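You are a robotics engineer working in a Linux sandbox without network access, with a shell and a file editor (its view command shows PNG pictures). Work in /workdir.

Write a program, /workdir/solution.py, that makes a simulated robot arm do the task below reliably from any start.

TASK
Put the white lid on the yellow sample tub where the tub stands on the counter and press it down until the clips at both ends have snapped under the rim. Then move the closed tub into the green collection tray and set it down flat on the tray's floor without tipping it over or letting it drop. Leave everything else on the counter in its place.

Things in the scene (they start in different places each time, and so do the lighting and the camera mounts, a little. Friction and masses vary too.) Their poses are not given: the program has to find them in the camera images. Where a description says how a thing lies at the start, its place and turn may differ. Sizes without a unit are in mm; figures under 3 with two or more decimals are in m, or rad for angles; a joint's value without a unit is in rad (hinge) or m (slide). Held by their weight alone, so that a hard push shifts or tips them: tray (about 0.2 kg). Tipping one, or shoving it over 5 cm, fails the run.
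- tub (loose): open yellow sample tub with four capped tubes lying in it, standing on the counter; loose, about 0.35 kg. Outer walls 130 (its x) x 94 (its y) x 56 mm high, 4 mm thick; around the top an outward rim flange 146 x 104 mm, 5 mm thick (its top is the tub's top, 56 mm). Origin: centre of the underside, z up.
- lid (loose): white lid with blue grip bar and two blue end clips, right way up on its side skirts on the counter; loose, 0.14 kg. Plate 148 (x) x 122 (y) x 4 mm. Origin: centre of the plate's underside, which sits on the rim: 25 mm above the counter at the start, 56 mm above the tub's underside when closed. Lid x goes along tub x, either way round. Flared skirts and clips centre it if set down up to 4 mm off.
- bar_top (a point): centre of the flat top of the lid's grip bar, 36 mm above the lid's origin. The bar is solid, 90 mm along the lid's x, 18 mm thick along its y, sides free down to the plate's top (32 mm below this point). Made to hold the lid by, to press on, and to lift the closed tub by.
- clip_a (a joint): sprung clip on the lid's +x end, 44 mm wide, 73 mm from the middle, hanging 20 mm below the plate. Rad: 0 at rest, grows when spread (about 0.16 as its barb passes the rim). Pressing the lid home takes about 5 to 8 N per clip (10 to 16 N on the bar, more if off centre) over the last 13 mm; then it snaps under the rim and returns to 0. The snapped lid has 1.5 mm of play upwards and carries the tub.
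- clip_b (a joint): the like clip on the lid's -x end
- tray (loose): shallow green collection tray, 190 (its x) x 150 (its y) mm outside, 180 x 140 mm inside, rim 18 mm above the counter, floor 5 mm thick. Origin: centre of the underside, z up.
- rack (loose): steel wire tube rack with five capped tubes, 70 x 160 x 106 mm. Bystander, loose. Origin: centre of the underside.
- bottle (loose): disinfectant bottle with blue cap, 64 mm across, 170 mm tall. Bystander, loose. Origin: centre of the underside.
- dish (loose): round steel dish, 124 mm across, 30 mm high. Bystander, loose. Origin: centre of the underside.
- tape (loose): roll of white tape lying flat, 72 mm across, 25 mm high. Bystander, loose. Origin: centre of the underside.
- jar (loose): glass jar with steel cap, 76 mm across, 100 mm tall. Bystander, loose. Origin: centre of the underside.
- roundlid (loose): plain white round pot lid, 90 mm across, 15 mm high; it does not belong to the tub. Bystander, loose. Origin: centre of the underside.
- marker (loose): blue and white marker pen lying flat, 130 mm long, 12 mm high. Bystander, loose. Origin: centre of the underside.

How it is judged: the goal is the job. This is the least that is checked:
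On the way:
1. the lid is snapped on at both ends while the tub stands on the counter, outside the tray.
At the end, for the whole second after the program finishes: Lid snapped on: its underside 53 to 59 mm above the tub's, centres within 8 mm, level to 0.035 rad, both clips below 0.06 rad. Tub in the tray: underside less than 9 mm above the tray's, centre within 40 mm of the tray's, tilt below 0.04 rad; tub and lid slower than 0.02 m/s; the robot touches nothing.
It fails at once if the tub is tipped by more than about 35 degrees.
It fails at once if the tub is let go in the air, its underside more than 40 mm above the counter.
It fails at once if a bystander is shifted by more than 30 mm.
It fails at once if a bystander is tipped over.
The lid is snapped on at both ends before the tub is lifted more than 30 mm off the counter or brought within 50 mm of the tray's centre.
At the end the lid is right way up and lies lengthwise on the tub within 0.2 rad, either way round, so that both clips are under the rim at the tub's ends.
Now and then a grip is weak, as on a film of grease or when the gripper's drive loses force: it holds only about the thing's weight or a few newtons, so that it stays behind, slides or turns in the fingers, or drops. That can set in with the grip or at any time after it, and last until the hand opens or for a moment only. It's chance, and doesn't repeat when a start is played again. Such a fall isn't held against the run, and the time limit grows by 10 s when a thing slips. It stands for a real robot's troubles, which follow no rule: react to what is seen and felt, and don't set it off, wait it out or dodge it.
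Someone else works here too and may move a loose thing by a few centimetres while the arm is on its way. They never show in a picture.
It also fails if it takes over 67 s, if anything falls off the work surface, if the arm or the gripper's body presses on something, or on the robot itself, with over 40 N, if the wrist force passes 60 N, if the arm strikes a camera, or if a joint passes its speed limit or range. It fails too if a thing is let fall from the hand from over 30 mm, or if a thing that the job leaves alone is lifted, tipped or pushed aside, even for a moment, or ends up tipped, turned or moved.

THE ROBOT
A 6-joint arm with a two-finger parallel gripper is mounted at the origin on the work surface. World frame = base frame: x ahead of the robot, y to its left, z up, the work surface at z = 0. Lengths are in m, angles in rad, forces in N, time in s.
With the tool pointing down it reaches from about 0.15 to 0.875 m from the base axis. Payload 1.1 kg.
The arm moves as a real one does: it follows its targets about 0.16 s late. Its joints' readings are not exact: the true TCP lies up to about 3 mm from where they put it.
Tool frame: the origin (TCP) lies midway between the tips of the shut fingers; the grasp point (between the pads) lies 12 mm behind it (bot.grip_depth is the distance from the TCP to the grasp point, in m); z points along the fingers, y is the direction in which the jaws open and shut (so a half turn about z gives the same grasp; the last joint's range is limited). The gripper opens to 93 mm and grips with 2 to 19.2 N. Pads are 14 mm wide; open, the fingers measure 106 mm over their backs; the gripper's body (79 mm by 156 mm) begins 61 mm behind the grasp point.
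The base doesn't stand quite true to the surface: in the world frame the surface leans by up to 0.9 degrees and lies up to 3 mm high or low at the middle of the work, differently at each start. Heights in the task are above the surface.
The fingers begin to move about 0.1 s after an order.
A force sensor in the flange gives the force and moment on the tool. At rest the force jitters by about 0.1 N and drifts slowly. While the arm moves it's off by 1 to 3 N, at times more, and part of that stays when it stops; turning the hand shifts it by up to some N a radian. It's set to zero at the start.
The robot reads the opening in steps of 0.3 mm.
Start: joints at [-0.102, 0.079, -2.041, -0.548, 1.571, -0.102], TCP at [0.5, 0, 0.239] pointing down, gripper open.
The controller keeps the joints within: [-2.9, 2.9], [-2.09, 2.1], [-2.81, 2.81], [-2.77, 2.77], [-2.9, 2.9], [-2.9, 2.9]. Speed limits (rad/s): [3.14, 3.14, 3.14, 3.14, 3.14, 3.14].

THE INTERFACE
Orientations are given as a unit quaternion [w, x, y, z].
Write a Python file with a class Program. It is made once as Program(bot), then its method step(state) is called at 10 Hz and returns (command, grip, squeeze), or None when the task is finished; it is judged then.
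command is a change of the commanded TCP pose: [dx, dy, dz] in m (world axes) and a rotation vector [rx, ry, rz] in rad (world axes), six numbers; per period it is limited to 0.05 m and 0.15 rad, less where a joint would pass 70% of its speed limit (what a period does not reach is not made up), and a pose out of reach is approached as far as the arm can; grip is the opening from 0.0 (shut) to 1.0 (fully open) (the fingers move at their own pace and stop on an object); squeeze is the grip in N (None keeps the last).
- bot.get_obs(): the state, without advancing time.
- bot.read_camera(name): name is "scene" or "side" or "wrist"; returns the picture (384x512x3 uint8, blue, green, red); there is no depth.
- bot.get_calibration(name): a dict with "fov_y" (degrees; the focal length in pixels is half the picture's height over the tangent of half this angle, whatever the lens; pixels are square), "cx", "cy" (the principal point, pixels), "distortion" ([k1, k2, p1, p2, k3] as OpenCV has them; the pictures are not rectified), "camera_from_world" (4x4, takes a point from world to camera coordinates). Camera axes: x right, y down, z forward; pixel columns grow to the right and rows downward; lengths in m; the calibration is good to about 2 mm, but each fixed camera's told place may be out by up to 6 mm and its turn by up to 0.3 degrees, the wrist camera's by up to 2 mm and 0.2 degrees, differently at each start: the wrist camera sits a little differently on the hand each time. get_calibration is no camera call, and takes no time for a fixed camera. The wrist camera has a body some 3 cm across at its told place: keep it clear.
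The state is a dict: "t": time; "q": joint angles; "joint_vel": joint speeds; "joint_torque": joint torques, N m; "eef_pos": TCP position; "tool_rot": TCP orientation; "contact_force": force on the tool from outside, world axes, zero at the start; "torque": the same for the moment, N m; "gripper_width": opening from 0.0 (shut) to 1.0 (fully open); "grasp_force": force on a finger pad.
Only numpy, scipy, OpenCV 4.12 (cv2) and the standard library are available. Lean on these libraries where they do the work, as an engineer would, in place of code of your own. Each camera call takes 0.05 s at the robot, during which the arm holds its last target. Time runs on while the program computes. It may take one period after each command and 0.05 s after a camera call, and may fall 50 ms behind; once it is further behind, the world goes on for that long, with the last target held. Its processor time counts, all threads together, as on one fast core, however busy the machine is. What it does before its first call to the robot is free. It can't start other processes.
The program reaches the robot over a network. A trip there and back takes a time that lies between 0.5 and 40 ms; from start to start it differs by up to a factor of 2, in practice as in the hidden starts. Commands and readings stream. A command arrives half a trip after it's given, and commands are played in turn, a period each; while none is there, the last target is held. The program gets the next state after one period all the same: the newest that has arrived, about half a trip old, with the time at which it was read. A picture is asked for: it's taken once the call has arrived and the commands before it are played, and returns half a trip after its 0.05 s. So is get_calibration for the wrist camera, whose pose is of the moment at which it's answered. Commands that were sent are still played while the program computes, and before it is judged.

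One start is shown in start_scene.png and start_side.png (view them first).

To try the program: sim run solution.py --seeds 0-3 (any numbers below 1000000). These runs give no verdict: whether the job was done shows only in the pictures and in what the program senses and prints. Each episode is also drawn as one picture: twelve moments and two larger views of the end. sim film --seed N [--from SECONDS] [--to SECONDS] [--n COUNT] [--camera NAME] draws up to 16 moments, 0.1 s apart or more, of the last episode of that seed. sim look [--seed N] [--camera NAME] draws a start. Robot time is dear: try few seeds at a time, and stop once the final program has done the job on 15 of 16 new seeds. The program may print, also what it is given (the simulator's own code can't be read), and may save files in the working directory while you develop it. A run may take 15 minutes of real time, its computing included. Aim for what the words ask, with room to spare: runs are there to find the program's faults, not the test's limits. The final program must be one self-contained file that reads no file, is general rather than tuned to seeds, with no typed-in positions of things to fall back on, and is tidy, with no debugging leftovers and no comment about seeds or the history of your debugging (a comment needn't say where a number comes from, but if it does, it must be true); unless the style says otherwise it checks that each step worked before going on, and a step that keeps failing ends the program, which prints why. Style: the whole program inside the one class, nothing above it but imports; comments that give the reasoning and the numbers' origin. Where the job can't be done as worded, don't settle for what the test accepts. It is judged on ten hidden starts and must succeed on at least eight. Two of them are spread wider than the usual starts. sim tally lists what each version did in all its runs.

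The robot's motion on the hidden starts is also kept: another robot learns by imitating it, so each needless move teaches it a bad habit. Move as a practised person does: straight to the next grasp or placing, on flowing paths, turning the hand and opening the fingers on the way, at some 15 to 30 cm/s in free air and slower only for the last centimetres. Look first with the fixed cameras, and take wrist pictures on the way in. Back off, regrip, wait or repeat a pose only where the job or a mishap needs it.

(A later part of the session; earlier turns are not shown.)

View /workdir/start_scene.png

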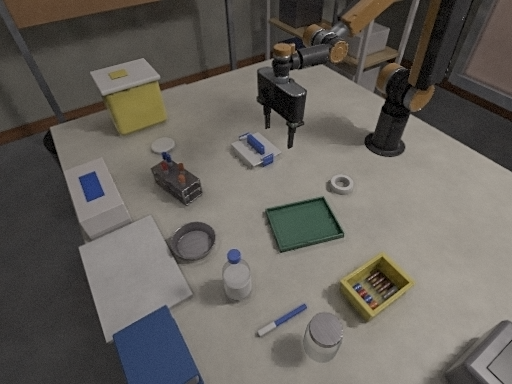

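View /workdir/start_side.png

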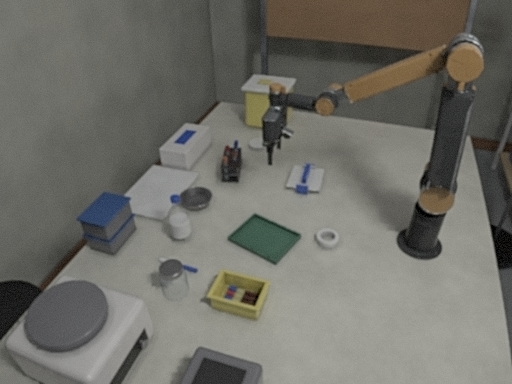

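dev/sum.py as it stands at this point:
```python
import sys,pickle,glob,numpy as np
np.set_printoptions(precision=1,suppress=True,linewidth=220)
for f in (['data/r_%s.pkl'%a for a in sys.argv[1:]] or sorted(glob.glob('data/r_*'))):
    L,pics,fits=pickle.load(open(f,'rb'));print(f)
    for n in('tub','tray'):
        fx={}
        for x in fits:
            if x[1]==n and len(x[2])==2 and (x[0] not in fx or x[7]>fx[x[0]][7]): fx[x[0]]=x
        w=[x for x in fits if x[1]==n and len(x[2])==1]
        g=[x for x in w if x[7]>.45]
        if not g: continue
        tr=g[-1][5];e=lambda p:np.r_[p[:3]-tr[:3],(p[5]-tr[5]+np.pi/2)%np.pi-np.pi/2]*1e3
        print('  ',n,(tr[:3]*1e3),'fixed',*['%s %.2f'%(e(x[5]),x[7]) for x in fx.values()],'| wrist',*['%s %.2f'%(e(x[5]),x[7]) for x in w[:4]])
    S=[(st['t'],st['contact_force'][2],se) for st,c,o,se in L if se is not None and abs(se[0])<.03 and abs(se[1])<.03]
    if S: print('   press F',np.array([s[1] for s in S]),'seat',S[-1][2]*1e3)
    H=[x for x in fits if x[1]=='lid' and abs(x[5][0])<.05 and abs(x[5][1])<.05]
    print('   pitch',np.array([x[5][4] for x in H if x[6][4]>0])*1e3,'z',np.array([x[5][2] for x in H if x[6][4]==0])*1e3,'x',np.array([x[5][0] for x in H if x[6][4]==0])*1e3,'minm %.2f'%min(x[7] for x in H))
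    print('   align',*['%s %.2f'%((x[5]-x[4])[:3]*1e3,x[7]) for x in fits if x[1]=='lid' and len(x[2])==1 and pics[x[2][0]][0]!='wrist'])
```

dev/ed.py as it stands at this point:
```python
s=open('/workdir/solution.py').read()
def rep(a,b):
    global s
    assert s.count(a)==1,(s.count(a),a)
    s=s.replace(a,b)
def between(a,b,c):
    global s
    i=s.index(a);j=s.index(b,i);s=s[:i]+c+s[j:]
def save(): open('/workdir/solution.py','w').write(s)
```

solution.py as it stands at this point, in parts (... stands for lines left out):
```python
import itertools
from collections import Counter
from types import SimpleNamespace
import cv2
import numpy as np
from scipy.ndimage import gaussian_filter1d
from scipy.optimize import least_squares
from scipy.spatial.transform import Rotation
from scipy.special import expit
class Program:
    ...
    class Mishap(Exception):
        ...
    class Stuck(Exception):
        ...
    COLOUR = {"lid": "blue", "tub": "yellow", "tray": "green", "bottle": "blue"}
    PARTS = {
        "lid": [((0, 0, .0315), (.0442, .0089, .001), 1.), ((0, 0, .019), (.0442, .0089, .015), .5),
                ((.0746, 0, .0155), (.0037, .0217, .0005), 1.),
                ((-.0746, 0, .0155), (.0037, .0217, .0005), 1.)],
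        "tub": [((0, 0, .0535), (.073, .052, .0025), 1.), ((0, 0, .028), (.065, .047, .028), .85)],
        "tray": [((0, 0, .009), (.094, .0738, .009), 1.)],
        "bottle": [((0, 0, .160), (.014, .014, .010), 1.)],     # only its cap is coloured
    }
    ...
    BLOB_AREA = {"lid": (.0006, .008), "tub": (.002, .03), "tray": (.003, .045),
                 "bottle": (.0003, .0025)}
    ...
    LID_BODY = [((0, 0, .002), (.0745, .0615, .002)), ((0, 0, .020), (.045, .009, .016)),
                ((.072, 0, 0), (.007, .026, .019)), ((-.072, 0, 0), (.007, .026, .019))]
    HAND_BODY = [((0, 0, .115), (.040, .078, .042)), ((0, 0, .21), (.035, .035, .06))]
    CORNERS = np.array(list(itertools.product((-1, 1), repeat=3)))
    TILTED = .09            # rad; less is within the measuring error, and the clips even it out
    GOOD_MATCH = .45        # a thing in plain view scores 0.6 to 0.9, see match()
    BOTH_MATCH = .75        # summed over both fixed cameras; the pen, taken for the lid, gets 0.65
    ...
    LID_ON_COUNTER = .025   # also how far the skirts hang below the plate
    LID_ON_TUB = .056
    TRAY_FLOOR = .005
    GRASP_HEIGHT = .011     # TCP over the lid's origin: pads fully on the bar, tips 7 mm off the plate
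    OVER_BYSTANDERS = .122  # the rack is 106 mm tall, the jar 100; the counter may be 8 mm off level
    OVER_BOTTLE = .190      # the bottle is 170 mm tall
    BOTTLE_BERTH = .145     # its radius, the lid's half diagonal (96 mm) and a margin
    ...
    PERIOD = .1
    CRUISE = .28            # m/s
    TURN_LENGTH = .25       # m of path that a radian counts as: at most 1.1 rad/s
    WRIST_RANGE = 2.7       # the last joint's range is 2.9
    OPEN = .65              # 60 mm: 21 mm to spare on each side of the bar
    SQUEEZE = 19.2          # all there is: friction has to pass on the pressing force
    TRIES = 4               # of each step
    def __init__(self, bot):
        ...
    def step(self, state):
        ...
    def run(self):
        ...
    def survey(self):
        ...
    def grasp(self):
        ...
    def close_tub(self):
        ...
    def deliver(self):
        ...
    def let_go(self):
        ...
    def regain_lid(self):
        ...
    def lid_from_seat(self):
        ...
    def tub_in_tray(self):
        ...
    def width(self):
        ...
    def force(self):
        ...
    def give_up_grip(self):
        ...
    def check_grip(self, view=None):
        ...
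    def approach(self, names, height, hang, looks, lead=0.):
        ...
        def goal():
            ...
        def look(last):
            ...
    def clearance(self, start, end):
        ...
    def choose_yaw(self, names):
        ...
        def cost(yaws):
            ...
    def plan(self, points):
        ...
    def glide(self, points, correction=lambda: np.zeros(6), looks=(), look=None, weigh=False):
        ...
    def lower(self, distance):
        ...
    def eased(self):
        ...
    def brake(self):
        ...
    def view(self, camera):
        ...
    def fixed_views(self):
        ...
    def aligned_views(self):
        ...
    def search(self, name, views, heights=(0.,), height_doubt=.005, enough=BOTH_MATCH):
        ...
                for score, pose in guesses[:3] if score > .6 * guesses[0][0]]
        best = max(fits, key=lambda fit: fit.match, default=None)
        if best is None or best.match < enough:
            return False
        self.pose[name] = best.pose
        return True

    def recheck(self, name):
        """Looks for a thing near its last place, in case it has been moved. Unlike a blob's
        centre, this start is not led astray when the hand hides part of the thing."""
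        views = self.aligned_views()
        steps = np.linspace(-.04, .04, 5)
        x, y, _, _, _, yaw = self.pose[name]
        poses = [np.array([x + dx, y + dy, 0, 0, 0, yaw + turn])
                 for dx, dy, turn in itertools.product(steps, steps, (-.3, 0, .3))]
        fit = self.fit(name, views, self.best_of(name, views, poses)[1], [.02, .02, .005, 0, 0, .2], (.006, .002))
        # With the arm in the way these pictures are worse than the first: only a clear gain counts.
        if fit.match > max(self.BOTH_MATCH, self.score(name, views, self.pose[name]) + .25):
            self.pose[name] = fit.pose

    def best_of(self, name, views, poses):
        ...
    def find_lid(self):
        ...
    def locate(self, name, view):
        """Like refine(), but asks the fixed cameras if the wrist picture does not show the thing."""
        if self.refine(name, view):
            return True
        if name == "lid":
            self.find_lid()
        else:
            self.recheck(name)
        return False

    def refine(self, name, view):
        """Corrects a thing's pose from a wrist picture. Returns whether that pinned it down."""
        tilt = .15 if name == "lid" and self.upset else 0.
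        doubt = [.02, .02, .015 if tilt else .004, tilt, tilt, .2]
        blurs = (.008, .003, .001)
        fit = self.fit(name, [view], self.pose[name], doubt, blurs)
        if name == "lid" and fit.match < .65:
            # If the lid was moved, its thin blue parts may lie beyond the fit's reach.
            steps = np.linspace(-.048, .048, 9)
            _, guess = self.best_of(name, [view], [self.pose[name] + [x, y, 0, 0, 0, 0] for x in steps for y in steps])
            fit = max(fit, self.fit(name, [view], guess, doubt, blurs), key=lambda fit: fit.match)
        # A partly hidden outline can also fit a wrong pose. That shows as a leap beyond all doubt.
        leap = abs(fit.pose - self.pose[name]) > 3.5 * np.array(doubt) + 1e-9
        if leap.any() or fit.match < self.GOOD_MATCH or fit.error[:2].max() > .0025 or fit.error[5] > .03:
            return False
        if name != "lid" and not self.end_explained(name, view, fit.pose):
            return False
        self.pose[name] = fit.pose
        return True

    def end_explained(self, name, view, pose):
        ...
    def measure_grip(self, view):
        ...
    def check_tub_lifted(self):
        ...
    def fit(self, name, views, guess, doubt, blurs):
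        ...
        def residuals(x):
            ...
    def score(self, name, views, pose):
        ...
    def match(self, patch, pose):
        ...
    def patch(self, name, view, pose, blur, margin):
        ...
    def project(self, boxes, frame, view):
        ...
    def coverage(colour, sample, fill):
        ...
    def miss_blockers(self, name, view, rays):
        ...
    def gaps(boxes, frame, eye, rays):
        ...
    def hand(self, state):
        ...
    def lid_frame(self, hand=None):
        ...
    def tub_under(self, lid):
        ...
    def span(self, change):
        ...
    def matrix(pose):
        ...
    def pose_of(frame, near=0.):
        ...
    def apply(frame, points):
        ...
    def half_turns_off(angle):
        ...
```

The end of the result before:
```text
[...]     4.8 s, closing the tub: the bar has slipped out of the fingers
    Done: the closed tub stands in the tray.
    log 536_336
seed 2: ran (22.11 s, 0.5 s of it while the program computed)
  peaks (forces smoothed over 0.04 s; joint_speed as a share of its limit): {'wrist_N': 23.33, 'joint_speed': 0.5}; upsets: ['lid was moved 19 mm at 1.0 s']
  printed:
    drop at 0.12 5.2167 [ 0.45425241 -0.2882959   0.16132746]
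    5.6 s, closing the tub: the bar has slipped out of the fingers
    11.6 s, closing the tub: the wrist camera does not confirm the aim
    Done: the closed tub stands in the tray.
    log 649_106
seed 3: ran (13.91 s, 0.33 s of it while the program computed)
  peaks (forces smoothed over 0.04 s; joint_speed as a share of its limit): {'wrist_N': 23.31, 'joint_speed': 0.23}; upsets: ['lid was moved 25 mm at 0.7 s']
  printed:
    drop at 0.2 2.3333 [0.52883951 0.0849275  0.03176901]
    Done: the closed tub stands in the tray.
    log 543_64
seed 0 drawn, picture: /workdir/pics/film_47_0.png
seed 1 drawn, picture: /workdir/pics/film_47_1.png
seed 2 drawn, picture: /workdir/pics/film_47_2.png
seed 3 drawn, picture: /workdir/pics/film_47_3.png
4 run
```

```bash
cd /workdir; python3 dev/sum.py | grep -v "align\|pitch"; python3 dev/show.py 649_106 f 5.6 13.6 | cut -c1-170 | grep -v "lid \['s[a-z]*'\]"; sim film --seed 2 --from 5.2 --to 14 --n 12
```

View /workdir/pics/e.png

```text
data/r_483_15.pkl
   tub [390.2 241.4   2.3] fixed [ -1.6  -0.5   4.9 -10.2] 1.35 [ 1.1 -2.4  4.5  1.4] 1.38 [1.3 2.5 4.5 6.2] 1.34 | wrist [ -12.3   -7.5    5.  -190.9] 0.30 [0. 0. 0. 0.] 0.84
   tray [ 394.  -431.    -2.5] fixed [-9.8  2.6  1.5 31.6] 1.61 [ 2.4  6.5  1.  55.3] 1.35 [-5.3 -9.2  4.5 10. ] 1.57 [-5.6 -9.1  4.5 13.3] 1.54 | wrist [-0.1  0.8 -1.2 -3.9] 0.90 [-0.  -0.   0.4 -3. ] 0.87 [ 0.4  0.2  0.6 -9. ] 0.87 [-0.3 -0.2  0.2  0.8] 0.85
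   press F [-1.2 -1.3 -1.7 -1.6 -1.2 -1.3 -1.5  1.4  3.6  2.5 -0.1  0.2  0.4 12.7 20.6] seat [-0.1 -3.1 -3.1 10.2 -0.2 -0.6]
data/r_536_336.pkl
   tub [421.3  83.7  -2.6] fixed [-0.2 -2.9  0.8  8.1] 1.45 [-3.3  0.5  1.  28. ] 1.40 [-2.  -0.2  4.5 20.3] 1.44 | wrist [-0.4 -0.4  0.3  4.7] 0.90 [0. 0. 0. 0.] 0.87
   tray [ 383.7 -217.5   -0.3] fixed [-3.5 -3.1 -1.  29.2] 1.69 [-0.7  3.5  1.2  4.4] 1.50 | wrist [-0.   0.1 -1.7  0.5] 0.84 [-0.  -0.1 -0.8 -1. ] 0.83 [-0.5 -0.3 -0.2  0.3] 0.81 [0. 0. 0. 0.] 0.78
   press F [-1.5 -1.3 -0.5 -1.2 -0.7 -0.1  0.1  1.7  2.1  3.5  1.8  4.4  2.3 13.3 22.9] seat [  3.8   0.1  -0.8   1.7 -14.3  -0.5]
data/r_543_64.pkl
   tub [442.5 261.   -4.2] fixed [ 2.1 -1.3  3.  12.8] 1.42 [ 0.6 -1.4  2.5  9.2] 1.43 | wrist [0.5 0.  1.  0.4] 0.87 [0. 0. 0. 0.] 0.87
   tray [ 390.6 -328.3   -5.8] fixed [-3.5  1.4  4.7 -9.6] 1.64 [ -7.6  -7.   -5.6 -25.7] 1.06 | wrist [-0.3  3.2  4.7 -6.8] 0.66 [-0.  -0.1  1.2 -0.2] 0.85 [-0.4 -0.4  0.3  0.8] 0.87 [0. 0. 0. 0.] 0.85
   press F [-2.1 -1.5 -1.9 -1.5 -1.7 -1.4  0.1  2.2  2.6  3.5  0.3  2.6 10.5 15.9 19.4] seat [  3.8   0.1  -2.    0.7 -14.9   0.3]
data/r_649_106.pkl
   tub [ 417.6 -406.6   -8. ] fixed [  6.1  22.7   6.8 -19.9] 1.54 [ -0.5  12.6   3.7 -17.9] 1.48 [   4.    14.3    8.2 -161.6] 1.46 [2.4 5.2 7.1 6.2] 1.35 [ 2.2  4.1  7.6 45.4] 1.42 [ 2.   5.4  6.6 19.6] 1.42 [ 2.9  4.8  7.4 40.1] 1.39 | wrist [ -3.9  11.2   6.9 -18.6] 0.71 [ -4.   11.6   6.9 -15.3] 0.71 [-3.8 21.3  6.9  2.9] 0.30 [ -4.   14.1   6.8 -23. ] 0.30
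   tray [550.3 353.4  -1.3] fixed [ 5.   4.2  6.9 14.6] 1.72 [ 3.6 -1.4  3.9 16. ] 1.73 | wrist [0.2 0.1 2.9 0.8] 0.74 [-0.2 -0.1 -0.7  1.8] 0.83 [-0.2 -0.8 -0.4  4.1] 0.82 [0. 0. 0. 0.] 0.81
   press F [-1.5 -1.  -1.  -1.1 -1.3 -1.1 -0.6  0.4  3.2  3.2  0.2  3.6 10.3 14.9 18.4 19.8] seat [  1.9  -2.6  -1.3 -10.2  -7.9   4. ]
6.43   FIT lid ['scene', 'side'] pose [ 409.1 -275.8   50.3    0.     0.   353.8] d [  1.5  -3.6  -5.7   0.    0.  -38.9] err [ 3.   6.6  4.9  0.   0.  64.9] m 1.34
6.43   FIT lid ['scene', 'side'] pose [ 407.3 -285.6   42.1    0.     0.   371.5] d [ -8.5  34.7  17.1   0.    0.  -21.2] err [ 3.   6.7  4.9  0.   0.  62.6] m 1.31
6.43   FIT lid ['scene', 'side'] pose [ 409.4 -275.1   50.9    0.     0.   342.5] d [-31.1 -17.7  -5.1   0.    0.  -50.2] err [ 3.   6.6  4.9  0.   0.  63.9] m 1.32
6.58   FIT lid ['wrist'] pose [  411.4  -319.6    70.9 -1728.7   -54.8   398.5] d [    2.3   -43.8    20.6 -1728.7   -54.8    44.7] err [ 0.4  0.7  1.3 20.6 19.9  9.7] m 
6.84   FIT lid ['wrist'] pose [ 406.9 -306.6   45.3 -446.6   -7.7  395.7] d [  -2.2  -30.8   -5.  -446.6   -7.7   41.9] err [ 0.4  0.6  1.1 19.4 18.5  8.6] m 0.72
7.21   FIT lid ['wrist'] pose [ 406.7 -305.8   43.5 -490.1  -24.8  397. ] d [ -0.2   0.8  -1.9 -43.4 -17.1   1.3] err [ 0.3  0.4  1.  15.  11.8  4.5] m 0.69
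7.47   FIT lid ['wrist'] pose [ 406.2 -307.3   43.9 -476.4  -21.6  398.7] d [-0.5 -1.5  0.4 13.6  3.2  1.8] err [ 0.3  0.3  0.9 13.8 10.1  3.5] m 0.69
8.28   FIT tub ['scene', 'side'] pose [ 421.5 -392.3    0.2    0.     0.   218.5] d [ -2.1  -8.4   0.2   0.    0.  158.3] err [  5.3   8.4   4.5   0.    0.  116.3] m 1.46
8.44   FIT lid ['wrist'] pose [ -2.3  -1.4 -12.2   0.    0.   -0.3] d [-2.3 -1.4 -1.2  0.   0.  -0.3] err [0.1 0.3 0.9 0.  0.  3.9] m 0.73
9.61   FIT lid ['wrist'] pose [ -2.4  -1.1 -13.8   0.    0.   -0.7] d [-0.1  0.3 -1.6  0.   0.  -0.5] err [0.1 0.3 0.9 0.  0.  3.9] m 0.73
9.61   FIT tub ['wrist'] pose [ 413.7 -395.3   -1.1    0.     0.   361.5] d [-10.  -11.5   0.1   0.    0.    1.3] err [ 2.4  6.6  4.   0.   0.  41. ] m 0.71
9.87   FIT lid ['wrist'] pose [ -2.4  -0.9 -13.9   0.    0.   -1.6] d [ 0.   0.1 -0.1  0.   0.  -0.8] err [0.1 0.3 0.9 0.  0.  3.9] m 0.73
9.87   FIT tub ['wrist'] pose [ 413.6 -394.9   -1.1    0.     0.   364.8] d [-10.  -11.1   0.1   0.    0.    4.6] err [ 2.4  6.9  4.   0.   0.  51.3] m 0.71
9.97   FIT tub ['scene', 'side'] pose [ 420.  -401.3   -0.9    0.     0.   386.3] d [-3.6  2.5 -0.9  0.   0.  26.1] err [ 3.2  5.8  4.   0.   0.  67. ] m 1.35
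10.13   FIT lid ['wrist'] pose [ -2.3  -1.  -12.8   0.    0.   -2.3] d [ 0.1 -0.1  1.1  0.   0.  -0.7] err [0.1 0.3 0.9 0.  0.  3.9] m 0.73
10.13   FIT tub ['wrist'] pose [ 413.8 -385.2   -1.1    0.     0.   383. ] d [-9.9 -1.4  0.1  0.   0.  22.8] err [ 1.1  4.   4.   0.   0.  42.6] m 0.30
10.24   FIT tub ['scene', 'side'] pose [ 419.8 -402.5   -0.4    0.     0.   425.6] d [-3.9  1.3 -0.4  0.   0.  65.4] err [ 3.4  6.   4.   0.   0.  68.3] m 1.42
10.55   FIT lid ['wrist'] pose [ -2.4  -0.9 -13.9   0.    0.   -2.7] d [-0.1  0.2 -1.1  0.   0.  -0.4] err [0.1 0.3 0.9 0.  0.  3.9] m 0.73
10.55   FIT tub ['wrist'] pose [ 413.6 -392.5   -1.2    0.     0.   357.2] d [-10.   -8.6   0.    0.    0.   -3.1] err [ 3.3  9.2  4.   0.   0.  51.2] m 0.30
10.66   FIT tub ['scene', 'side'] pose [ 419.6 -401.2   -1.4    0.     0.   399.7] d [-4.1  2.6 -1.4  0.   0.  39.5] err [ 3.2  5.8  4.   0.   0.  67.4] m 1.42
11.03   FIT lid ['wrist'] pose [ -2.4  -0.9 -13.1   0.    0.   -3.4] d [ 0.1 -0.   0.8  0.   0.  -0.7] err [0.1 0.3 0.9 0.  0.  3.9] m 0.73
11.03   FIT tub ['wrist'] pose [ 419.4 -387.3   -1.1    0.     0.   312.3] d [ -4.2  -3.5   0.1   0.    0.  -47.9] err [ 2.2  6.5  4.   0.   0.  36.1] m 0.30
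11.13   FIT tub ['scene', 'side'] pose [ 420.5 -401.7   -0.6    0.     0.   420.3] d [-3.2  2.1 -0.6  0.   0.  60.1] err [ 3.4  6.   4.1  0.   0.  70.9] m 1.39
11.60   FIT lid ['wrist'] pose [ -2.6  -0.7 -14.6   0.    0.   -3.6] d [-0.2  0.2 -1.6  0.   0.  -0.2] err [0.1 0.3 0.9 0.  0.  3.9] m 0.72
11.60   FIT tub ['wrist'] pose [ 416.5 -406.6   -6.3    0.     0.   383.4] d [ -7.1 -22.7  -5.1   0.    0.   23.2] err [0.3 0.6 2.  0.  0.  5.5] m 0.84
11.96   FIT lid ['wrist'] pose [ -2.6  -0.8 -14.4   0.    0.   -3.9] d [ 0.  -0.1  0.2  0.   0.  -0.3] err [0.1 0.3 0.9 0.  0.  3.9] m 0.73
11.96   FIT tub ['wrist'] pose [ 417.2 -406.8   -7.4    0.     0.   382. ] d [ 0.6 -0.3 -1.1  0.   0.  -1.4] err [0.3 0.5 1.4 0.  0.  5.6] m 0.91
12.22   FIT lid ['wrist'] pose [ -2.5  -0.8 -14.3   0.    0.   -3.6] d [ 0.  -0.1  0.1  0.   0.   0.3] err [0.1 0.3 0.9 0.  0.  3.9] m 0.73
12.22   FIT tub ['wrist'] pose [ 417.6 -406.6   -8.     0.     0.   380.1] d [ 0.4  0.3 -0.6  0.   0.  -1.8] err [0.3 0.5 1.5 0.  0.  6. ] m 0.92
picture: /workdir/pics/part_1_2.png
```

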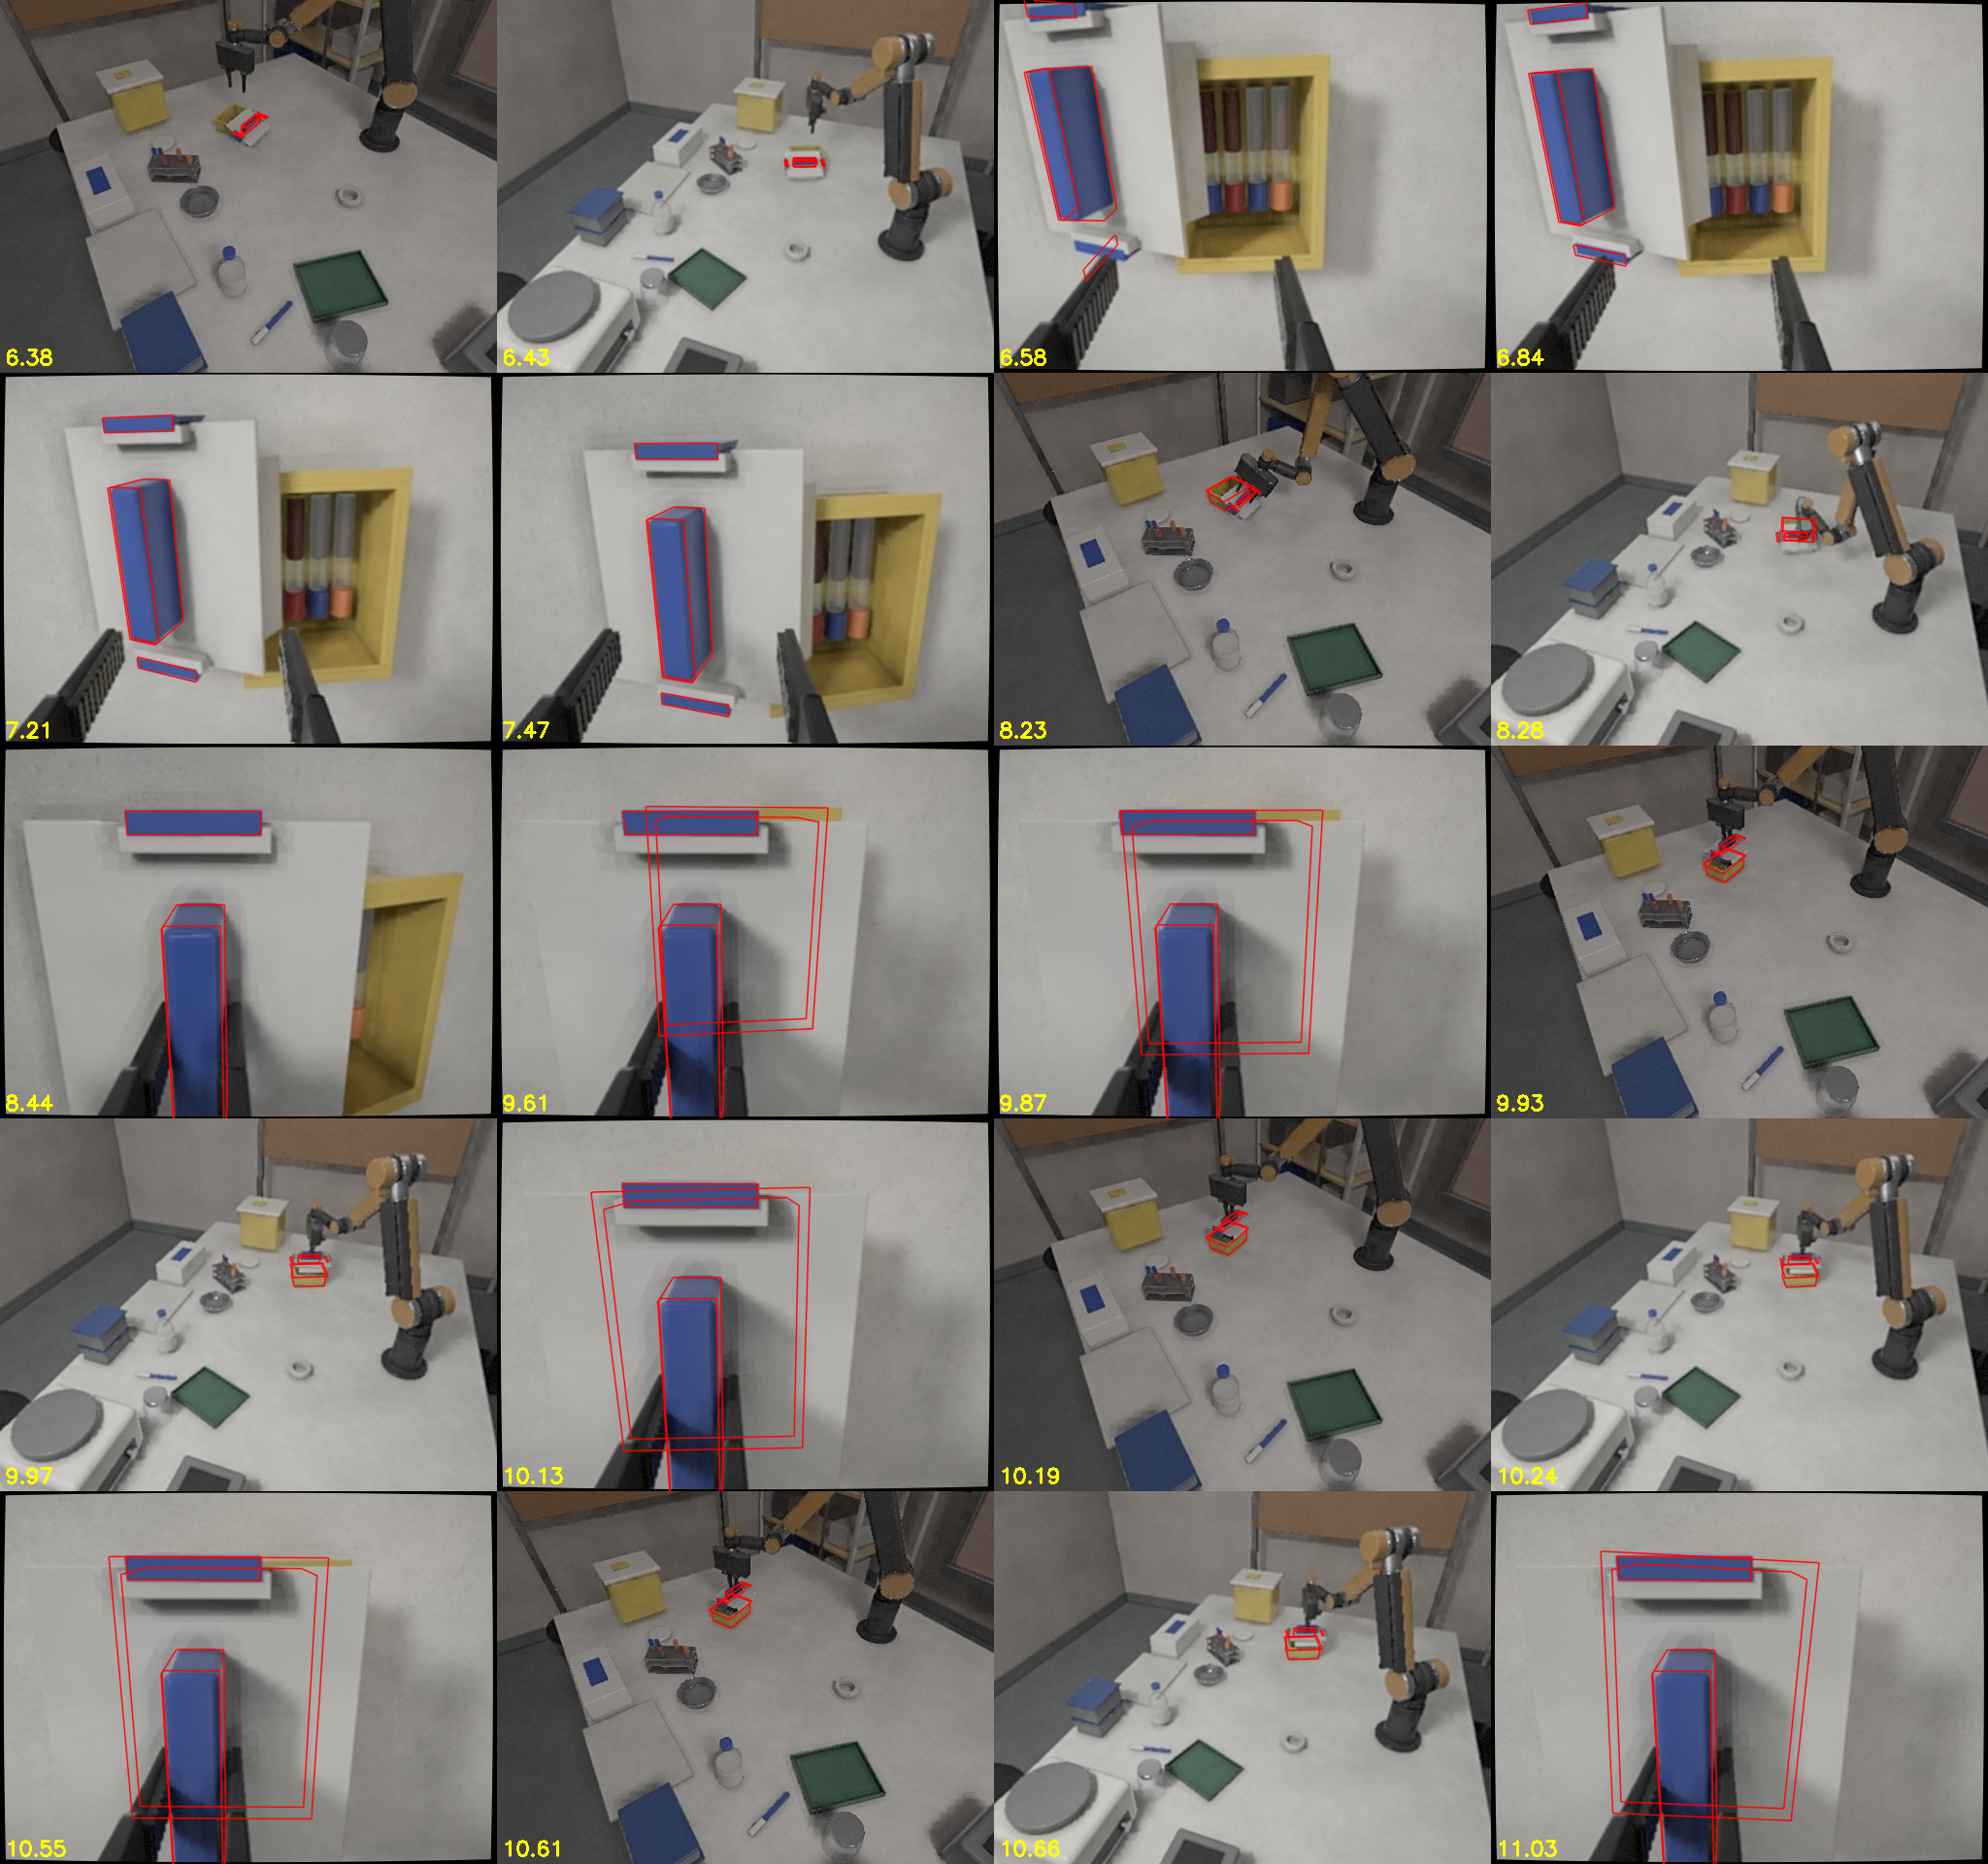

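```bash
cd /workdir; python3 - <<'E'
import sys;sys.path.insert(0,'dev')
from ed import *
rep("def recheck(self, name):","def recheck(self, name, gain=.25):")
rep("self.recheck(name)","self.recheck(name, gain=0.)")
rep('''        # With the arm in the way these pictures are worse than the first: only a clear gain counts.
''','''        # The arm may be in the way of these pictures, so the new place must match better by `gain`.
''')
rep("self.pose[name]) + .25):","self.pose[name]) + gain):")
rep("tilt = .15 if","tilt = .2 if")
save()
E
cat solution.py; awk 'length>115' solution.py
```

```text
import itertools
from collections import Counter
from types import SimpleNamespace

import cv2
import numpy as np
from scipy.ndimage import gaussian_filter1d
from scipy.optimize import least_squares
from scipy.spatial.transform import Rotation
from scipy.special import expit


class Program:
    """Snaps the lid onto the sample tub and sets the closed tub into the tray.

    The grip bar is grasped once: it carries the lid, presses it home and carries the tub.
    Things are found by fitting box models to their colour in the pictures: first in the fixed
    cameras, then in wrist pictures on the way in, which also notice a thing that was moved.

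    A pose is [x, y, z, roll, pitch, yaw]. The "hand" frame is the tool frame turned z-up, so
    that a hand pointing down and the lid it holds have the same angles. The job is a generator
    that yields one hand pose per period.
    """

    class Mishap(Exception):
        """A step did not work and is to be tried again."""

    class Stuck(Exception):
        """The job cannot go on."""

    # ---- Models. A box is (centre, half size) in the thing's frame; sizes are the task's.
    # A coloured part has a third entry, the strength of its colour: upright faces show less.
    # The clips' blue tops and the bar's visible top were measured in wrist pictures. The tray's
    # rounded rim shows about 1 mm less green all round than its size.
    COLOUR = {"lid": "blue", "tub": "yellow", "tray": "green", "bottle": "blue"}
    PARTS = {
        "lid": [((0, 0, .0315), (.0442, .0089, .001), 1.), ((0, 0, .019), (.0442, .0089, .015), .5),
                ((.0746, 0, .0155), (.0037, .0217, .0005), 1.),
                ((-.0746, 0, .0155), (.0037, .0217, .0005), 1.)],
        "tub": [((0, 0, .0535), (.073, .052, .0025), 1.), ((0, 0, .028), (.065, .047, .028), .85)],
        "tray": [((0, 0, .009), (.094, .0738, .009), 1.)],
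        "bottle": [((0, 0, .160), (.014, .014, .010), 1.)],     # only its cap is coloured
    }
    # Area of a colour blob that could be the thing, m^2: from half hidden to seen corner on.
    BLOB_AREA = {"lid": (.0006, .008), "tub": (.002, .03), "tray": (.003, .045),
                 "bottle": (.0003, .0025)}
    # What hides other things: the lid's plate, bar and clips; the gripper's body and the wrist.
    LID_BODY = [((0, 0, .002), (.0745, .0615, .002)), ((0, 0, .020), (.045, .009, .016)),
                ((.072, 0, 0), (.007, .026, .019)), ((-.072, 0, 0), (.007, .026, .019))]
    HAND_BODY = [((0, 0, .115), (.040, .078, .042)), ((0, 0, .21), (.035, .035, .06))]
    CORNERS = np.array(list(itertools.product((-1, 1), repeat=3)))
    TILTED = .09            # rad; less is within the measuring error, and the clips even it out
    GOOD_MATCH = .45        # a thing in plain view scores 0.6 to 0.9, see match()
    BOTH_MATCH = .75        # summed over both fixed cameras; the pen, taken for the lid, gets 0.65

    # ---- Heights, m.
    LID_ON_COUNTER = .025   # also how far the skirts hang below the plate
    LID_ON_TUB = .056
    TRAY_FLOOR = .005
    GRASP_HEIGHT = .011     # TCP over the lid's origin: pads fully on the bar, tips 7 mm off the plate
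    OVER_BYSTANDERS = .122  # the rack is 106 mm tall, the jar 100; the counter may be 8 mm off level
    OVER_BOTTLE = .190      # the bottle is 170 mm tall
    BOTTLE_BERTH = .145     # its radius, the lid's half diagonal (96 mm) and a margin

    # ---- Motion and grip.
    PERIOD = .1
    CRUISE = .28            # m/s
    TURN_LENGTH = .25       # m of path that a radian counts as: at most 1.1 rad/s
    WRIST_RANGE = 2.7       # the last joint's range is 2.9
    OPEN = .65              # 60 mm: 21 mm to spare on each side of the bar
    SQUEEZE = 19.2          # all there is: friction has to pass on the pressing force
    TRIES = 4               # of each step

    def __init__(self, bot):
        cv2.setNumThreads(1)
        self.bot = bot
        self.state = bot.get_obs()
        self.lens = {name: bot.get_calibration(name) for name in ("scene", "side", "wrist")}
        self.mount = np.linalg.inv(self.lens["wrist"]["camera_from_world"] @ self.hand(self.state))
        self.target = self.pose_of(self.hand(self.state))   # the commanded hand pose
        self.velocity = np.zeros(6)                         # its last change
        self.opening = 1.
        self.pose = {}          # where each thing is believed to be
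        self.held = None        # the lid's pose in the hand while the bar is gripped
        self.closed = False     # the lid is snapped on
        self.upset = False      # the lid was dropped, so it may not lie level
        self.job = self.run()

    def step(self, state):
        self.state = state
        target = next(self.job, None)
        if target is None:
            return None
        turn = Rotation.from_euler("xyz", target[3:]) * Rotation.from_euler("xyz", self.target[3:]).inv()
        self.velocity, self.target = target - self.target, target
        return np.r_[self.velocity[:3], turn.as_rotvec()], self.opening, self.SQUEEZE

    # ------------------------------------------------------------------ the job

    def run(self):
        failures = Counter()
        try:
            self.survey()
            while True:
                try:
                    if self.held is None:
                        stage = "grasping the bar"
                        yield from self.grasp()
                    if not self.closed:
                        stage = "closing the tub"
                        yield from self.close_tub()
                    stage = "setting the tub into the tray"
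                    yield from self.deliver()
                except self.Mishap as why:
                    print(f"{self.state['t']:.1f} s, {stage}: {why}")
                    failures[stage] += 1
                    yield from self.brake()
                    if failures[stage] >= self.TRIES:
                        raise self.Stuck(f"{stage} failed {self.TRIES} times")
                    if self.held is None:
                        yield from self.regain_lid()
                if self.closed and self.held is None and self.tub_in_tray():
                    print("Done: the closed tub stands in the tray.")
                    return
        except self.Stuck as why:
            print(f"Stopped: {why}.")

    def survey(self):
        views = self.fixed_views()
        # These three are known to be there, so one clear view of each is enough.
        for name, height in (("lid", self.LID_ON_COUNTER), ("tub", 0.), ("tray", 0.)):
            if not self.search(name, views, [height], enough=self.GOOD_MATCH):
                raise self.Stuck(f"the {name} is not to be seen")
        self.search("bottle", views)    # if it is not found, all paths go high

    def grasp(self):
        """Takes the bar by its middle, and measures how the lid sits in the fingers."""
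        self.opening = self.OPEN
        ahead = ["lid", "tray"] if self.closed else ["lid", "tub", "tray"]
        # The last look is taken with the fingertips still 2 cm above the bar.
        yield from self.approach(ahead, self.GRASP_HEIGHT, hang=0., looks=(.15, .085, .045))
        self.opening = 0.
        yield self.target
        # While the fingers close: has someone moved the next thing?
        self.recheck(ahead[1])
        for _ in range(8):
            if self.width() < .020:
                break
            yield self.target
        self.held = np.array([0, 0, -self.GRASP_HEIGHT, 0, 0, 0.])
        # The bar is 18 mm thick. Held off centre, it would be pressed and carried lopsided.
        if not (.014 < self.width() < .023 and self.measure_grip(self.view("wrist"))
                and abs(self.held[0]) < .008):
            self.held = None
            raise self.Mishap("the bar is not squarely between the fingers")

    def close_tub(self):
        """Brings the lid over the tub, presses it home and checks that it lies down on the rim."""
        seat = self.lid_from_seat()
        # After a slip the lid may already lie in place, centred by its skirts.
        if np.hypot(*seat[:2]) > .012 or abs(seat[5]) > .12 or not -.020 < seat[2] < .016:
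            # The lid hides what is straight below it. Coming down at a slant from behind keeps
            # the tub's far end and both its corners in the wrist camera's view. The skirts run
            # along the slant, and it ends just before the clips' tips are level with the rim.
            yield from self.approach(["tub", "tray"], self.LID_ON_TUB + .022,
                                     hang=self.LID_ON_COUNTER, looks=(.058, .030), lead=-.028)
        rest = self.force()
        # The clips take 10 to 16 N, more if off centre: the second push is for that case.
        for push in (20., 32.):
            while (load := self.force() - rest) < push:
                gap = self.lid_from_seat()[2]
                if gap > .017 and load > 9.:
                    raise self.Mishap("the lid has landed on top of the rim")
                if gap < -.045:     # lower than the counter would stop it
                    raise self.Mishap("there is nothing under the lid")
                # The arm yields by about 1 mm per 5 N, and lags: make up half the shortfall.
                yield from self.lower(np.clip((push - load) * .0001, .0006, .002) + .001 * (gap > .010))
            self.check_grip(self.view("wrist"))
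            _, _, gap, _, tilt, _ = self.lid_from_seat()
            if gap < -.020:
                raise self.Mishap("the lid has missed the tub")
            # Both clips still up would hold the lid 13 mm high; one caught on the rim would tilt
            # it by 0.14 rad.
            if gap < .008 and abs(tilt) < self.TILTED:
                break
        else:
            if gap < .016:      # lifting by one clip could tip the tub: let go and grip afresh
                self.give_up_grip()
            raise self.Mishap("the lid does not go home")
        self.closed = True
        self.pose["tub"] = self.pose_of(self.tub_under(self.lid_frame()))
        self.recheck("tray")
        if self.held[2] < -.022 or self.held[4]:
            self.give_up_grip()
            raise self.Mishap("the bar has shifted too far in the fingers to carry the tub")

    def deliver(self):
        """Sets the closed tub down in the tray, lets go and lifts the fingers clear."""
        # The tray is longer than the lid, so its end is best seen from a little beyond it.
        yield from self.approach(["tray"], self.LID_ON_TUB + self.TRAY_FLOOR + .010,
                                 hang=self.LID_ON_TUB, looks=(.085, .030), lead=.008)
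        rest = self.force()
        for _ in range(20):
            if self.force() - rest > 4.:    # the floor has taken the weight of tub and lid
                break
            yield from self.lower(.002)
        else:
            raise self.Mishap("the tub meets no floor")
        yield self.eased()
        view = self.view("wrist")
        self.check_grip(view)
        self.locate("tray", view)
        if not self.tub_in_tray():
            raise self.Mishap("the tub has come down on the tray's rim")
        yield from self.let_go()
        view = self.view("wrist")
        self.locate("lid", view)
        self.locate("tray", view)
        if not self.tub_in_tray():
            raise self.Mishap("the tub does not stand inside the tray")

    def let_go(self):
        """Opens the hand and rises until the fingertips are well clear of the bar."""
        self.give_up_grip()
        self.opening = self.OPEN
        for _ in range(8):
            yield self.eased()      # under load, the opening fingers would drag the lid along
            if self.width() > .026:
                break
        height = self.pose["lid"][2] + .085
        if self.target[2] < height:
            yield from self.glide([np.r_[self.target[:2], height, 0, 0, self.target[5]]])
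        yield self.target

    def regain_lid(self):
        """After a miss or a drop: gets the empty hand out of the way and finds the lid again."""
        self.upset = True
        yield from self.let_go()
        found = self.find_lid()
        view = self.view("wrist")
        if not (self.refine("lid", view) or found):
            raise self.Stuck("the lid is not to be seen right way up")
        if self.closed:
            self.locate("tray", view)

    def lid_from_seat(self):
        """The lid's pose relative to where it sits when closed."""
        seat = self.pose_of(np.linalg.inv(self.matrix(self.pose["tub"])) @ self.lid_frame())
        seat[2] -= self.LID_ON_TUB
        seat[5] = self.half_turns_off(seat[5])
        return seat

    def tub_in_tray(self):
        """Whether the foot of the tub under the lid is within the tray's 180 x 140 mm floor."""
        tub = np.linalg.inv(self.matrix(self.pose["tray"])) @ self.tub_under(self.lid_frame())
        foot = self.apply(tub, self.CORNERS * (.065, .047, 0))
        return bool((abs(foot[:, :2]) < (.088, .068)).all() and foot[:, 2].mean() < .025)

    # ------------------------------------------------------------------ touch

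    def width(self):
        return self.state["gripper_width"] * .093

    def force(self):
        """Upward force on the tool. It drifts, so only changes over a short time are used."""
        return self.state["contact_force"][2]

    def give_up_grip(self):
        """From now on the lid stays where it is instead of moving with the hand."""
        self.pose["lid"], self.held = self.pose_of(self.lid_frame()), None

    def check_grip(self, view=None):
        """The fingers shut when the bar has slid out; a wrist picture shows lesser slips."""
        if self.held is None:
            return
        if self.width() < .012:
            self.give_up_grip()
            self.pose["lid"][2] = self.LID_ON_TUB if self.closed else self.LID_ON_COUNTER
            raise self.Mishap("the bar has slipped out of the fingers")
        if view is not None:
            self.measure_grip(view)

    # ------------------------------------------------------------------ motion

    def approach(self, names, height, hang, looks, lead=0.):
        """Moves the lid, or the empty hand, to `height` above the origin of names[0].

        The path goes up, across and down in one sweep. `names` lists the things still to be
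        visited, `hang` is how far the load reaches below the lid's origin, `looks` are the
        distances from the end at which wrist pictures correct the aim, and `lead` shifts the
        top of the descent along the hand's x. The last look has to confirm the aim.
        """
        name = names[0]
        yaw = self.choose_yaw(names)

        def goal():
            pose = self.pose[name].copy()
            turned = yaw + self.half_turns_off(pose[5] - yaw)
            # A half turn reverses roll and pitch. A slight tilt is not followed.
            pose[3:5] *= np.cos(turned - pose[5]) * (abs(pose[3:5]) > self.TILTED)
            pose[5] = turned
< truncated lines 302-500 >
...= max(fits, key=lambda fit: fit.match, default=None)
        if best is None or best.match < enough:
            return False
        self.pose[name] = best.pose
        return True

    def recheck(self, name, gain=.25):
        """Looks for a thing near its last place, in case it has been moved. Unlike a blob's
        centre, this start is not led astray when the hand hides part of the thing."""
        views = self.aligned_views()
        steps = np.linspace(-.04, .04, 5)
        x, y, _, _, _, yaw = self.pose[name]
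        poses = [np.array([x + dx, y + dy, 0, 0, 0, yaw + turn])
                 for dx, dy, turn in itertools.product(steps, steps, (-.3, 0, .3))]
        fit = self.fit(name, views, self.best_of(name, views, poses)[1], [.02, .02, .005, 0, 0, .2], (.006, .002))
        # The arm may be in the way of these pictures, so the new place must match better by `gain`.
        if fit.match > max(self.BOTH_MATCH, self.score(name, views, self.pose[name]) + gain):
            self.pose[name] = fit.pose

    def best_of(self, name, views, poses):
        """The summed match and the pose of the best of some poses close together."""
        patches = [self.patch(name, view, np.mean(poses, axis=0), .005, .07) for view in views]
        scores = [sum(self.match(patch, pose) for patch in patches) for pose in poses]
        return max(scores), poses[np.argmax(scores)]

    def find_lid(self):
        heights = [self.LID_ON_TUB] if self.closed else [self.LID_ON_COUNTER, self.LID_ON_TUB]
        return self.search("lid", self.fixed_views(), heights, height_doubt=.015)

    def locate(self, name, view):
        """Like refine(), but asks the fixed cameras if the wrist picture does not show the thing."""
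        if self.refine(name, view):
            return True
        if name == "lid":
            self.find_lid()
        else:
            self.recheck(name, gain=0.)
        return False

    def refine(self, name, view):
        """Corrects a thing's pose from a wrist picture. Returns whether that pinned it down."""
        tilt = .2 if name == "lid" and self.upset else 0.
        doubt = [.02, .02, .015 if tilt else .004, tilt, tilt, .2]
        blurs = (.008, .003, .001)
        fit = self.fit(name, [view], self.pose[name], doubt, blurs)
        if name == "lid" and fit.match < .65:
            # If the lid was moved, its thin blue parts may lie beyond the fit's reach.
            steps = np.linspace(-.048, .048, 9)
            _, guess = self.best_of(name, [view], [self.pose[name] + [x, y, 0, 0, 0, 0] for x in steps for y in steps])
            fit = max(fit, self.fit(name, [view], guess, doubt, blurs), key=lambda fit: fit.match)
        # A partly hidden outline can also fit a wrong pose. That shows as a leap beyond all doubt.
        leap = abs(fit.pose - self.pose[name]) > 3.5 * np.array(doubt) + 1e-9
        if leap.any() or fit.match < self.GOOD_MATCH or fit.error[:2].max() > .0025 or fit.error[5] > .03:
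            return False
        if name != "lid" and not self.end_explained(name, view, fit.pose):
            return False
        self.pose[name] = fit.pose
        return True

    def end_explained(self, name, view, pose):
        """Of tub and tray only a strip shows beyond the lid. A fit to it counts if the thing's
        end is within the picture and hardly any of its colour is left outside the model."""
        frame, patch = self.matrix(pose), self.patch(name, view, pose, .001, .05)
        if patch is None or self.project(patch.parts, frame, view)[0][:, 1].min() < 12:
            return False
        outside = self.gaps(patch.parts, frame, patch.eye, patch.rays).min(axis=0) > .004
        coloured = patch.seen > .5
        return (coloured & outside).sum() < .06 * coloured.sum()

    def measure_grip(self, view):
        """Fits the lid in the hand's frame. It can slide and swing between the pads, but hardly
        leave their plane. Lid and tub are measured by one camera, so its mounting error cancels."""
        # Near the fingers the bar mirrors the hand: only its tip and the clip beyond are used.
        local = SimpleNamespace(**{**vars(view), "frame": self.mount, "hand": np.eye(4),
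                                   "cover": [((-.03, 0, .02), (.055, .04, .03))]})
        doubt, blurs = [.015, .002, .008, 0, 0, .005], (.006, .002, .001)
        fit = self.fit("lid", [local], self.held, doubt, blurs)
        if fit.match < self.GOOD_MATCH or self.span(fit.pose - self.held) > .006:
            # The clip has moved, and one end alone does not tell a slide from a swing.
            # The fixed cameras see both ends, and so the lid's pitch to about 0.05 rad.
            views = self.fixed_views()
            lid = self.pose_of(self.lid_frame(views[0].hand))
            pitch = self.fit("lid", views, lid, [.008, .008, .008, 0, .2, 0], (.005, .002)).pose[4]
            swing = self.held[4] + pitch - lid[4]
            guess = np.r_[self.held[:4], swing if abs(swing) > self.TILTED else 0., self.held[5]]
            fit = self.fit("lid", [local], guess, doubt, blurs)
        if fit.match < self.GOOD_MATCH:
            return False
        self.held = fit.pose
        return True

    def check_tub_lifted(self):
        """The proof that the clips hold: the tub has left its place and hangs under the lid."""
        view = self.view("scene")
        hanging = self.pose_of(self.tub_under(self.lid_frame(view.hand)))
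        if self.score("tub", [view], self.pose["tub"]) > max(self.score("tub", [view], hanging), self.GOOD_MATCH):
            self.closed = False
            raise self.Mishap("the tub did not come up with the lid")

    def fit(self, name, views, guess, doubt, blurs):
        """Least-squares fit of the model's soft silhouette to the colour maps, from coarse to fine.
        `doubt` is the guess's standard deviation, 0 for what is known."""
        guess, doubt = np.array(guess, float), np.array(doubt)
        axes = np.diag(doubt)[doubt > 0]
        x = np.zeros(len(axes))

        def residuals(x):
            frame = self.matrix(guess + x @ axes)
            terms = [x]
            for p in patches:
                drawn = (p.strengths * expit(-1.7 * self.gaps(p.parts, frame, p.eye, p.rays) / p.soft)).max(axis=0)
                terms.append(p.weight * (drawn - p.seen))
            return np.concatenate(terms)

        for blur in blurs:
            pose = guess + x @ axes
            patches = [p for view in views if (p := self.patch(name, view, pose, blur, 3 * blur + .008))]
            for p in patches:   # only pixels near an outline tell anything
                near = abs(self.gaps(p.parts, self.matrix(pose), p.eye, p.rays)).min(axis=0) < 3.5 * p.soft
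                p.rays, p.seen = p.rays[:, near], p.seen[near]
            result = least_squares(residuals, x, method="lm", ftol=3e-3, max_nfev=8 * (len(x) + 1))
            x = result.x
        pose = guess + x @ axes
        return SimpleNamespace(
            pose=pose, error=np.sqrt(np.diag(np.linalg.inv(result.jac.T @ result.jac))) @ axes,
            match=self.score(name, views, pose))

    def score(self, name, views, pose):
        return sum(self.match(self.patch(name, view, pose, .002, .022), pose) for view in views)

    def match(self, patch, pose):
        """How much more of the colour there is inside the model than in a band around it."""
        blind = .3      # out of view is neither for nor against
        if patch is None:
            return blind
        gap = self.gaps(patch.parts, self.matrix(pose), patch.eye, patch.rays).min(axis=0)
        inside, around = patch.seen[gap < 0], patch.seen[(gap > .006) & (gap < .022)]
        return inside.mean() - around.mean() if min(inside.size, around.size) > 3 else blind

    def patch(self, name, view, pose, blur, margin):
        """The viewing rays within `margin` of a thing and the colour on each, blurred by `blur`
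        (both in m), leaving out those that the hand or the lid may block."""
        frame, eye, parts = self.matrix(pose), view.frame[:3, 3], list(self.PARTS[name])
        if name == "lid":   # a clip's outer face shows only from well beyond that end
            x, _, z = self.apply(np.linalg.inv(frame), eye)
            if abs(x) - .078 > .25 * z:
                parts.append(((np.sign(x) * .0746, 0, -.002), (.0037, .0217, .018), .65))
        pixels, depths = self.project(parts, frame, view)
        if depths.min() < .02:
            return None
        scale = view.inner[0, 0] / depths.mean()    # pixels per m
        colour = view.colours[self.COLOUR[name]]
        border = 7      # rectifying leaves a black seam
        low = np.maximum(pixels.min(axis=0) - margin * scale, border).astype(int)
        high = np.minimum(pixels.max(axis=0) + margin * scale, np.array(colour.shape[::-1]) - border).astype(int)
        soft = np.hypot(blur * scale, 1.8)      # the cameras themselves smear colour by 2 pixels
        stride = int(round(soft))
        columns, rows = (high - low) // stride
        if min(columns, rows) < 2:
            return None
        # One ray through the middle of each cell of stride x stride pixels.
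        u, v = np.meshgrid(*(start + (np.arange(count) + .5) * stride - .5
                             for start, count in zip(low, (columns, rows))))
        rays = view.frame[:3, :3] @ np.linalg.inv(view.inner) @ np.stack([u.ravel(), v.ravel(), np.ones(u.size)])
        free = self.miss_blockers(name, view, rays).reshape(rows, columns) > (stride / 2 + 2) / scale
        if not free.any():
            return None
        seen = colour[low[1]:low[1] + rows * stride, low[0]:low[0] + columns * stride]
        seen = self.coverage(seen, seen[stride // 2::stride, stride // 2::stride][free],
                             fill=name == "tub" and view.close)
        seen = cv2.resize(seen, (columns, rows), interpolation=cv2.INTER_AREA)
        # Blocked cells must not bleed into the others: blur the free ones only.
        total, share = (cv2.GaussianBlur(np.float32(cells), (0, 0), blur * scale / stride)[free]
                        for cells in (seen * free, free))
        # The weight makes 50 pixels of outline count as one measurement good to 0.7 pixels.
        return SimpleNamespace(eye=eye, rays=rays[:, free.ravel()], seen=total / share, soft=soft / scale,
                               parts=parts, strengths=np.array([[part[2]] for part in parts]),
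                               weight=stride * np.sqrt(.14 * soft))

    def project(self, boxes, frame, view):
        """The pixels and depths of the boxes' corners."""
        corners = np.vstack([np.add(box[0], self.CORNERS * box[1]) for box in boxes])
        corners = self.apply(np.linalg.inv(view.frame) @ frame, corners) @ view.inner.T
        return corners[:, :2] / corners[:, 2:], corners[:, 2]

    @staticmethod
    def coverage(colour, sample, fill):
        """Scales a colour map from the counter's tint to the thing's own strength of colour,
        both taken from `sample`, so that an outline is at one half in any light."""
        tint = np.clip(np.percentile(sample, 20), 0, .06)
        strong = sample[sample > tint + .05]
        full = max(np.percentile(strong, 75) - tint if strong.size > 3 else 0., .09)
        covered = np.float32(np.clip((colour - tint) / full, 0, 1))
        if fill:    # the tub's model is solid, so paint over the tubes that lie in it
            outlines, _ = cv2.findContours(np.uint8(covered > .55), cv2.RETR_EXTERNAL, cv2.CHAIN_APPROX_SIMPLE)
            solid = np.zeros_like(covered)
            for outline in outlines:
                cv2.fillConvexPoly(solid, cv2.convexHull(outline), 1.)
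            covered = np.maximum(covered, cv2.erode(solid, np.ones((7, 7))))
        return covered

    def miss_blockers(self, name, view, rays):
        """By how much each ray misses all that may stand in front of the named thing."""
        blockers = [(view.cover, view.hand)]
        if name != "lid":
            blockers.append((self.LID_BODY, self.lid_frame(view.hand)))
        if name == "tray" and self.closed:
            blockers.append((self.PARTS["tub"], self.tub_under(self.lid_frame(view.hand))))
        return np.vstack([self.gaps(boxes, frame, view.frame[:3, 3], rays) for boxes, frame in blockers]).min(axis=0)

    @staticmethod
    def gaps(boxes, frame, eye, rays):
        """By how much each ray misses each box, in m; negative for a hit. This is the
        separating-axis test: the line is compared with the box along each of the box's axes."""
        j, k = [1, 2, 0], [2, 0, 1]
        along = frame[:3, :3].T @ rays
        length = np.sqrt(along[j] ** 2 + along[k] ** 2 + 1e-12)
        a, b = along[j] / length, along[k] / length
        origin = ((eye - frame[:3, 3]) @ frame[:3, :3] - [box[0] for box in boxes])[:, :, None]
        half = np.array([box[1] for box in boxes])[:, :, None]
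        return (abs(origin[:, j] * b - origin[:, k] * a) - half[:, j] * abs(b) - half[:, k] * abs(a)).max(axis=1)

    # ------------------------------------------------------------------ geometry

    def hand(self, state):
        frame = np.eye(4)
        frame[:3, :3] = Rotation.from_quat(state["tool_rot"], scalar_first=True).as_matrix() * (1, -1, -1)
        frame[:3, 3] = state["eef_pos"]
        return frame

    def lid_frame(self, hand=None):
        """Where the lid is; if it is held, with the hand as it is now or as given."""
        if self.held is None:
            return self.matrix(self.pose["lid"])
        return (self.hand(self.state) if hand is None else hand) @ self.matrix(self.held)

    def tub_under(self, lid):
        return lid @ self.matrix([0, 0, -self.LID_ON_TUB, 0, 0, 0])

    def span(self, change):
        """The length of a change of pose: the longer of its shift and its turn."""
        return np.maximum(np.linalg.norm(change[..., :3], axis=-1),
                          self.TURN_LENGTH * np.linalg.norm(change[..., 3:], axis=-1))

    @staticmethod
    def matrix(pose):
        frame = np.eye(4)
        frame[:3, :3] = Rotation.from_euler("xyz", pose[3:]).as_matrix()
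        frame[:3, 3] = pose[:3]
        return frame

    @staticmethod
    def pose_of(frame, near=0.):
        """The pose of a frame, with its yaw within half a turn of `near`."""
        pose = np.r_[frame[:3, 3], Rotation.from_matrix(frame[:3, :3]).as_euler("xyz")]
        pose[5] = near + (pose[5] - near + np.pi) % (2 * np.pi) - np.pi
        return pose

    @staticmethod
    def apply(frame, points):
        return points @ frame[:3, :3].T + frame[:3, 3]

    @staticmethod
    def half_turns_off(angle):
        """Lid, tub and tray look the same after a half turn."""
        return (angle + np.pi / 2) % np.pi - np.pi / 2
            _, guess = self.best_of(name, [view], [self.pose[name] + [x, y, 0, 0, 0, 0] for x in steps for y in steps])
        return np.vstack([self.gaps(boxes, frame, view.frame[:3, 3], rays) for boxes, frame in blockers]).min(axis=0)
```

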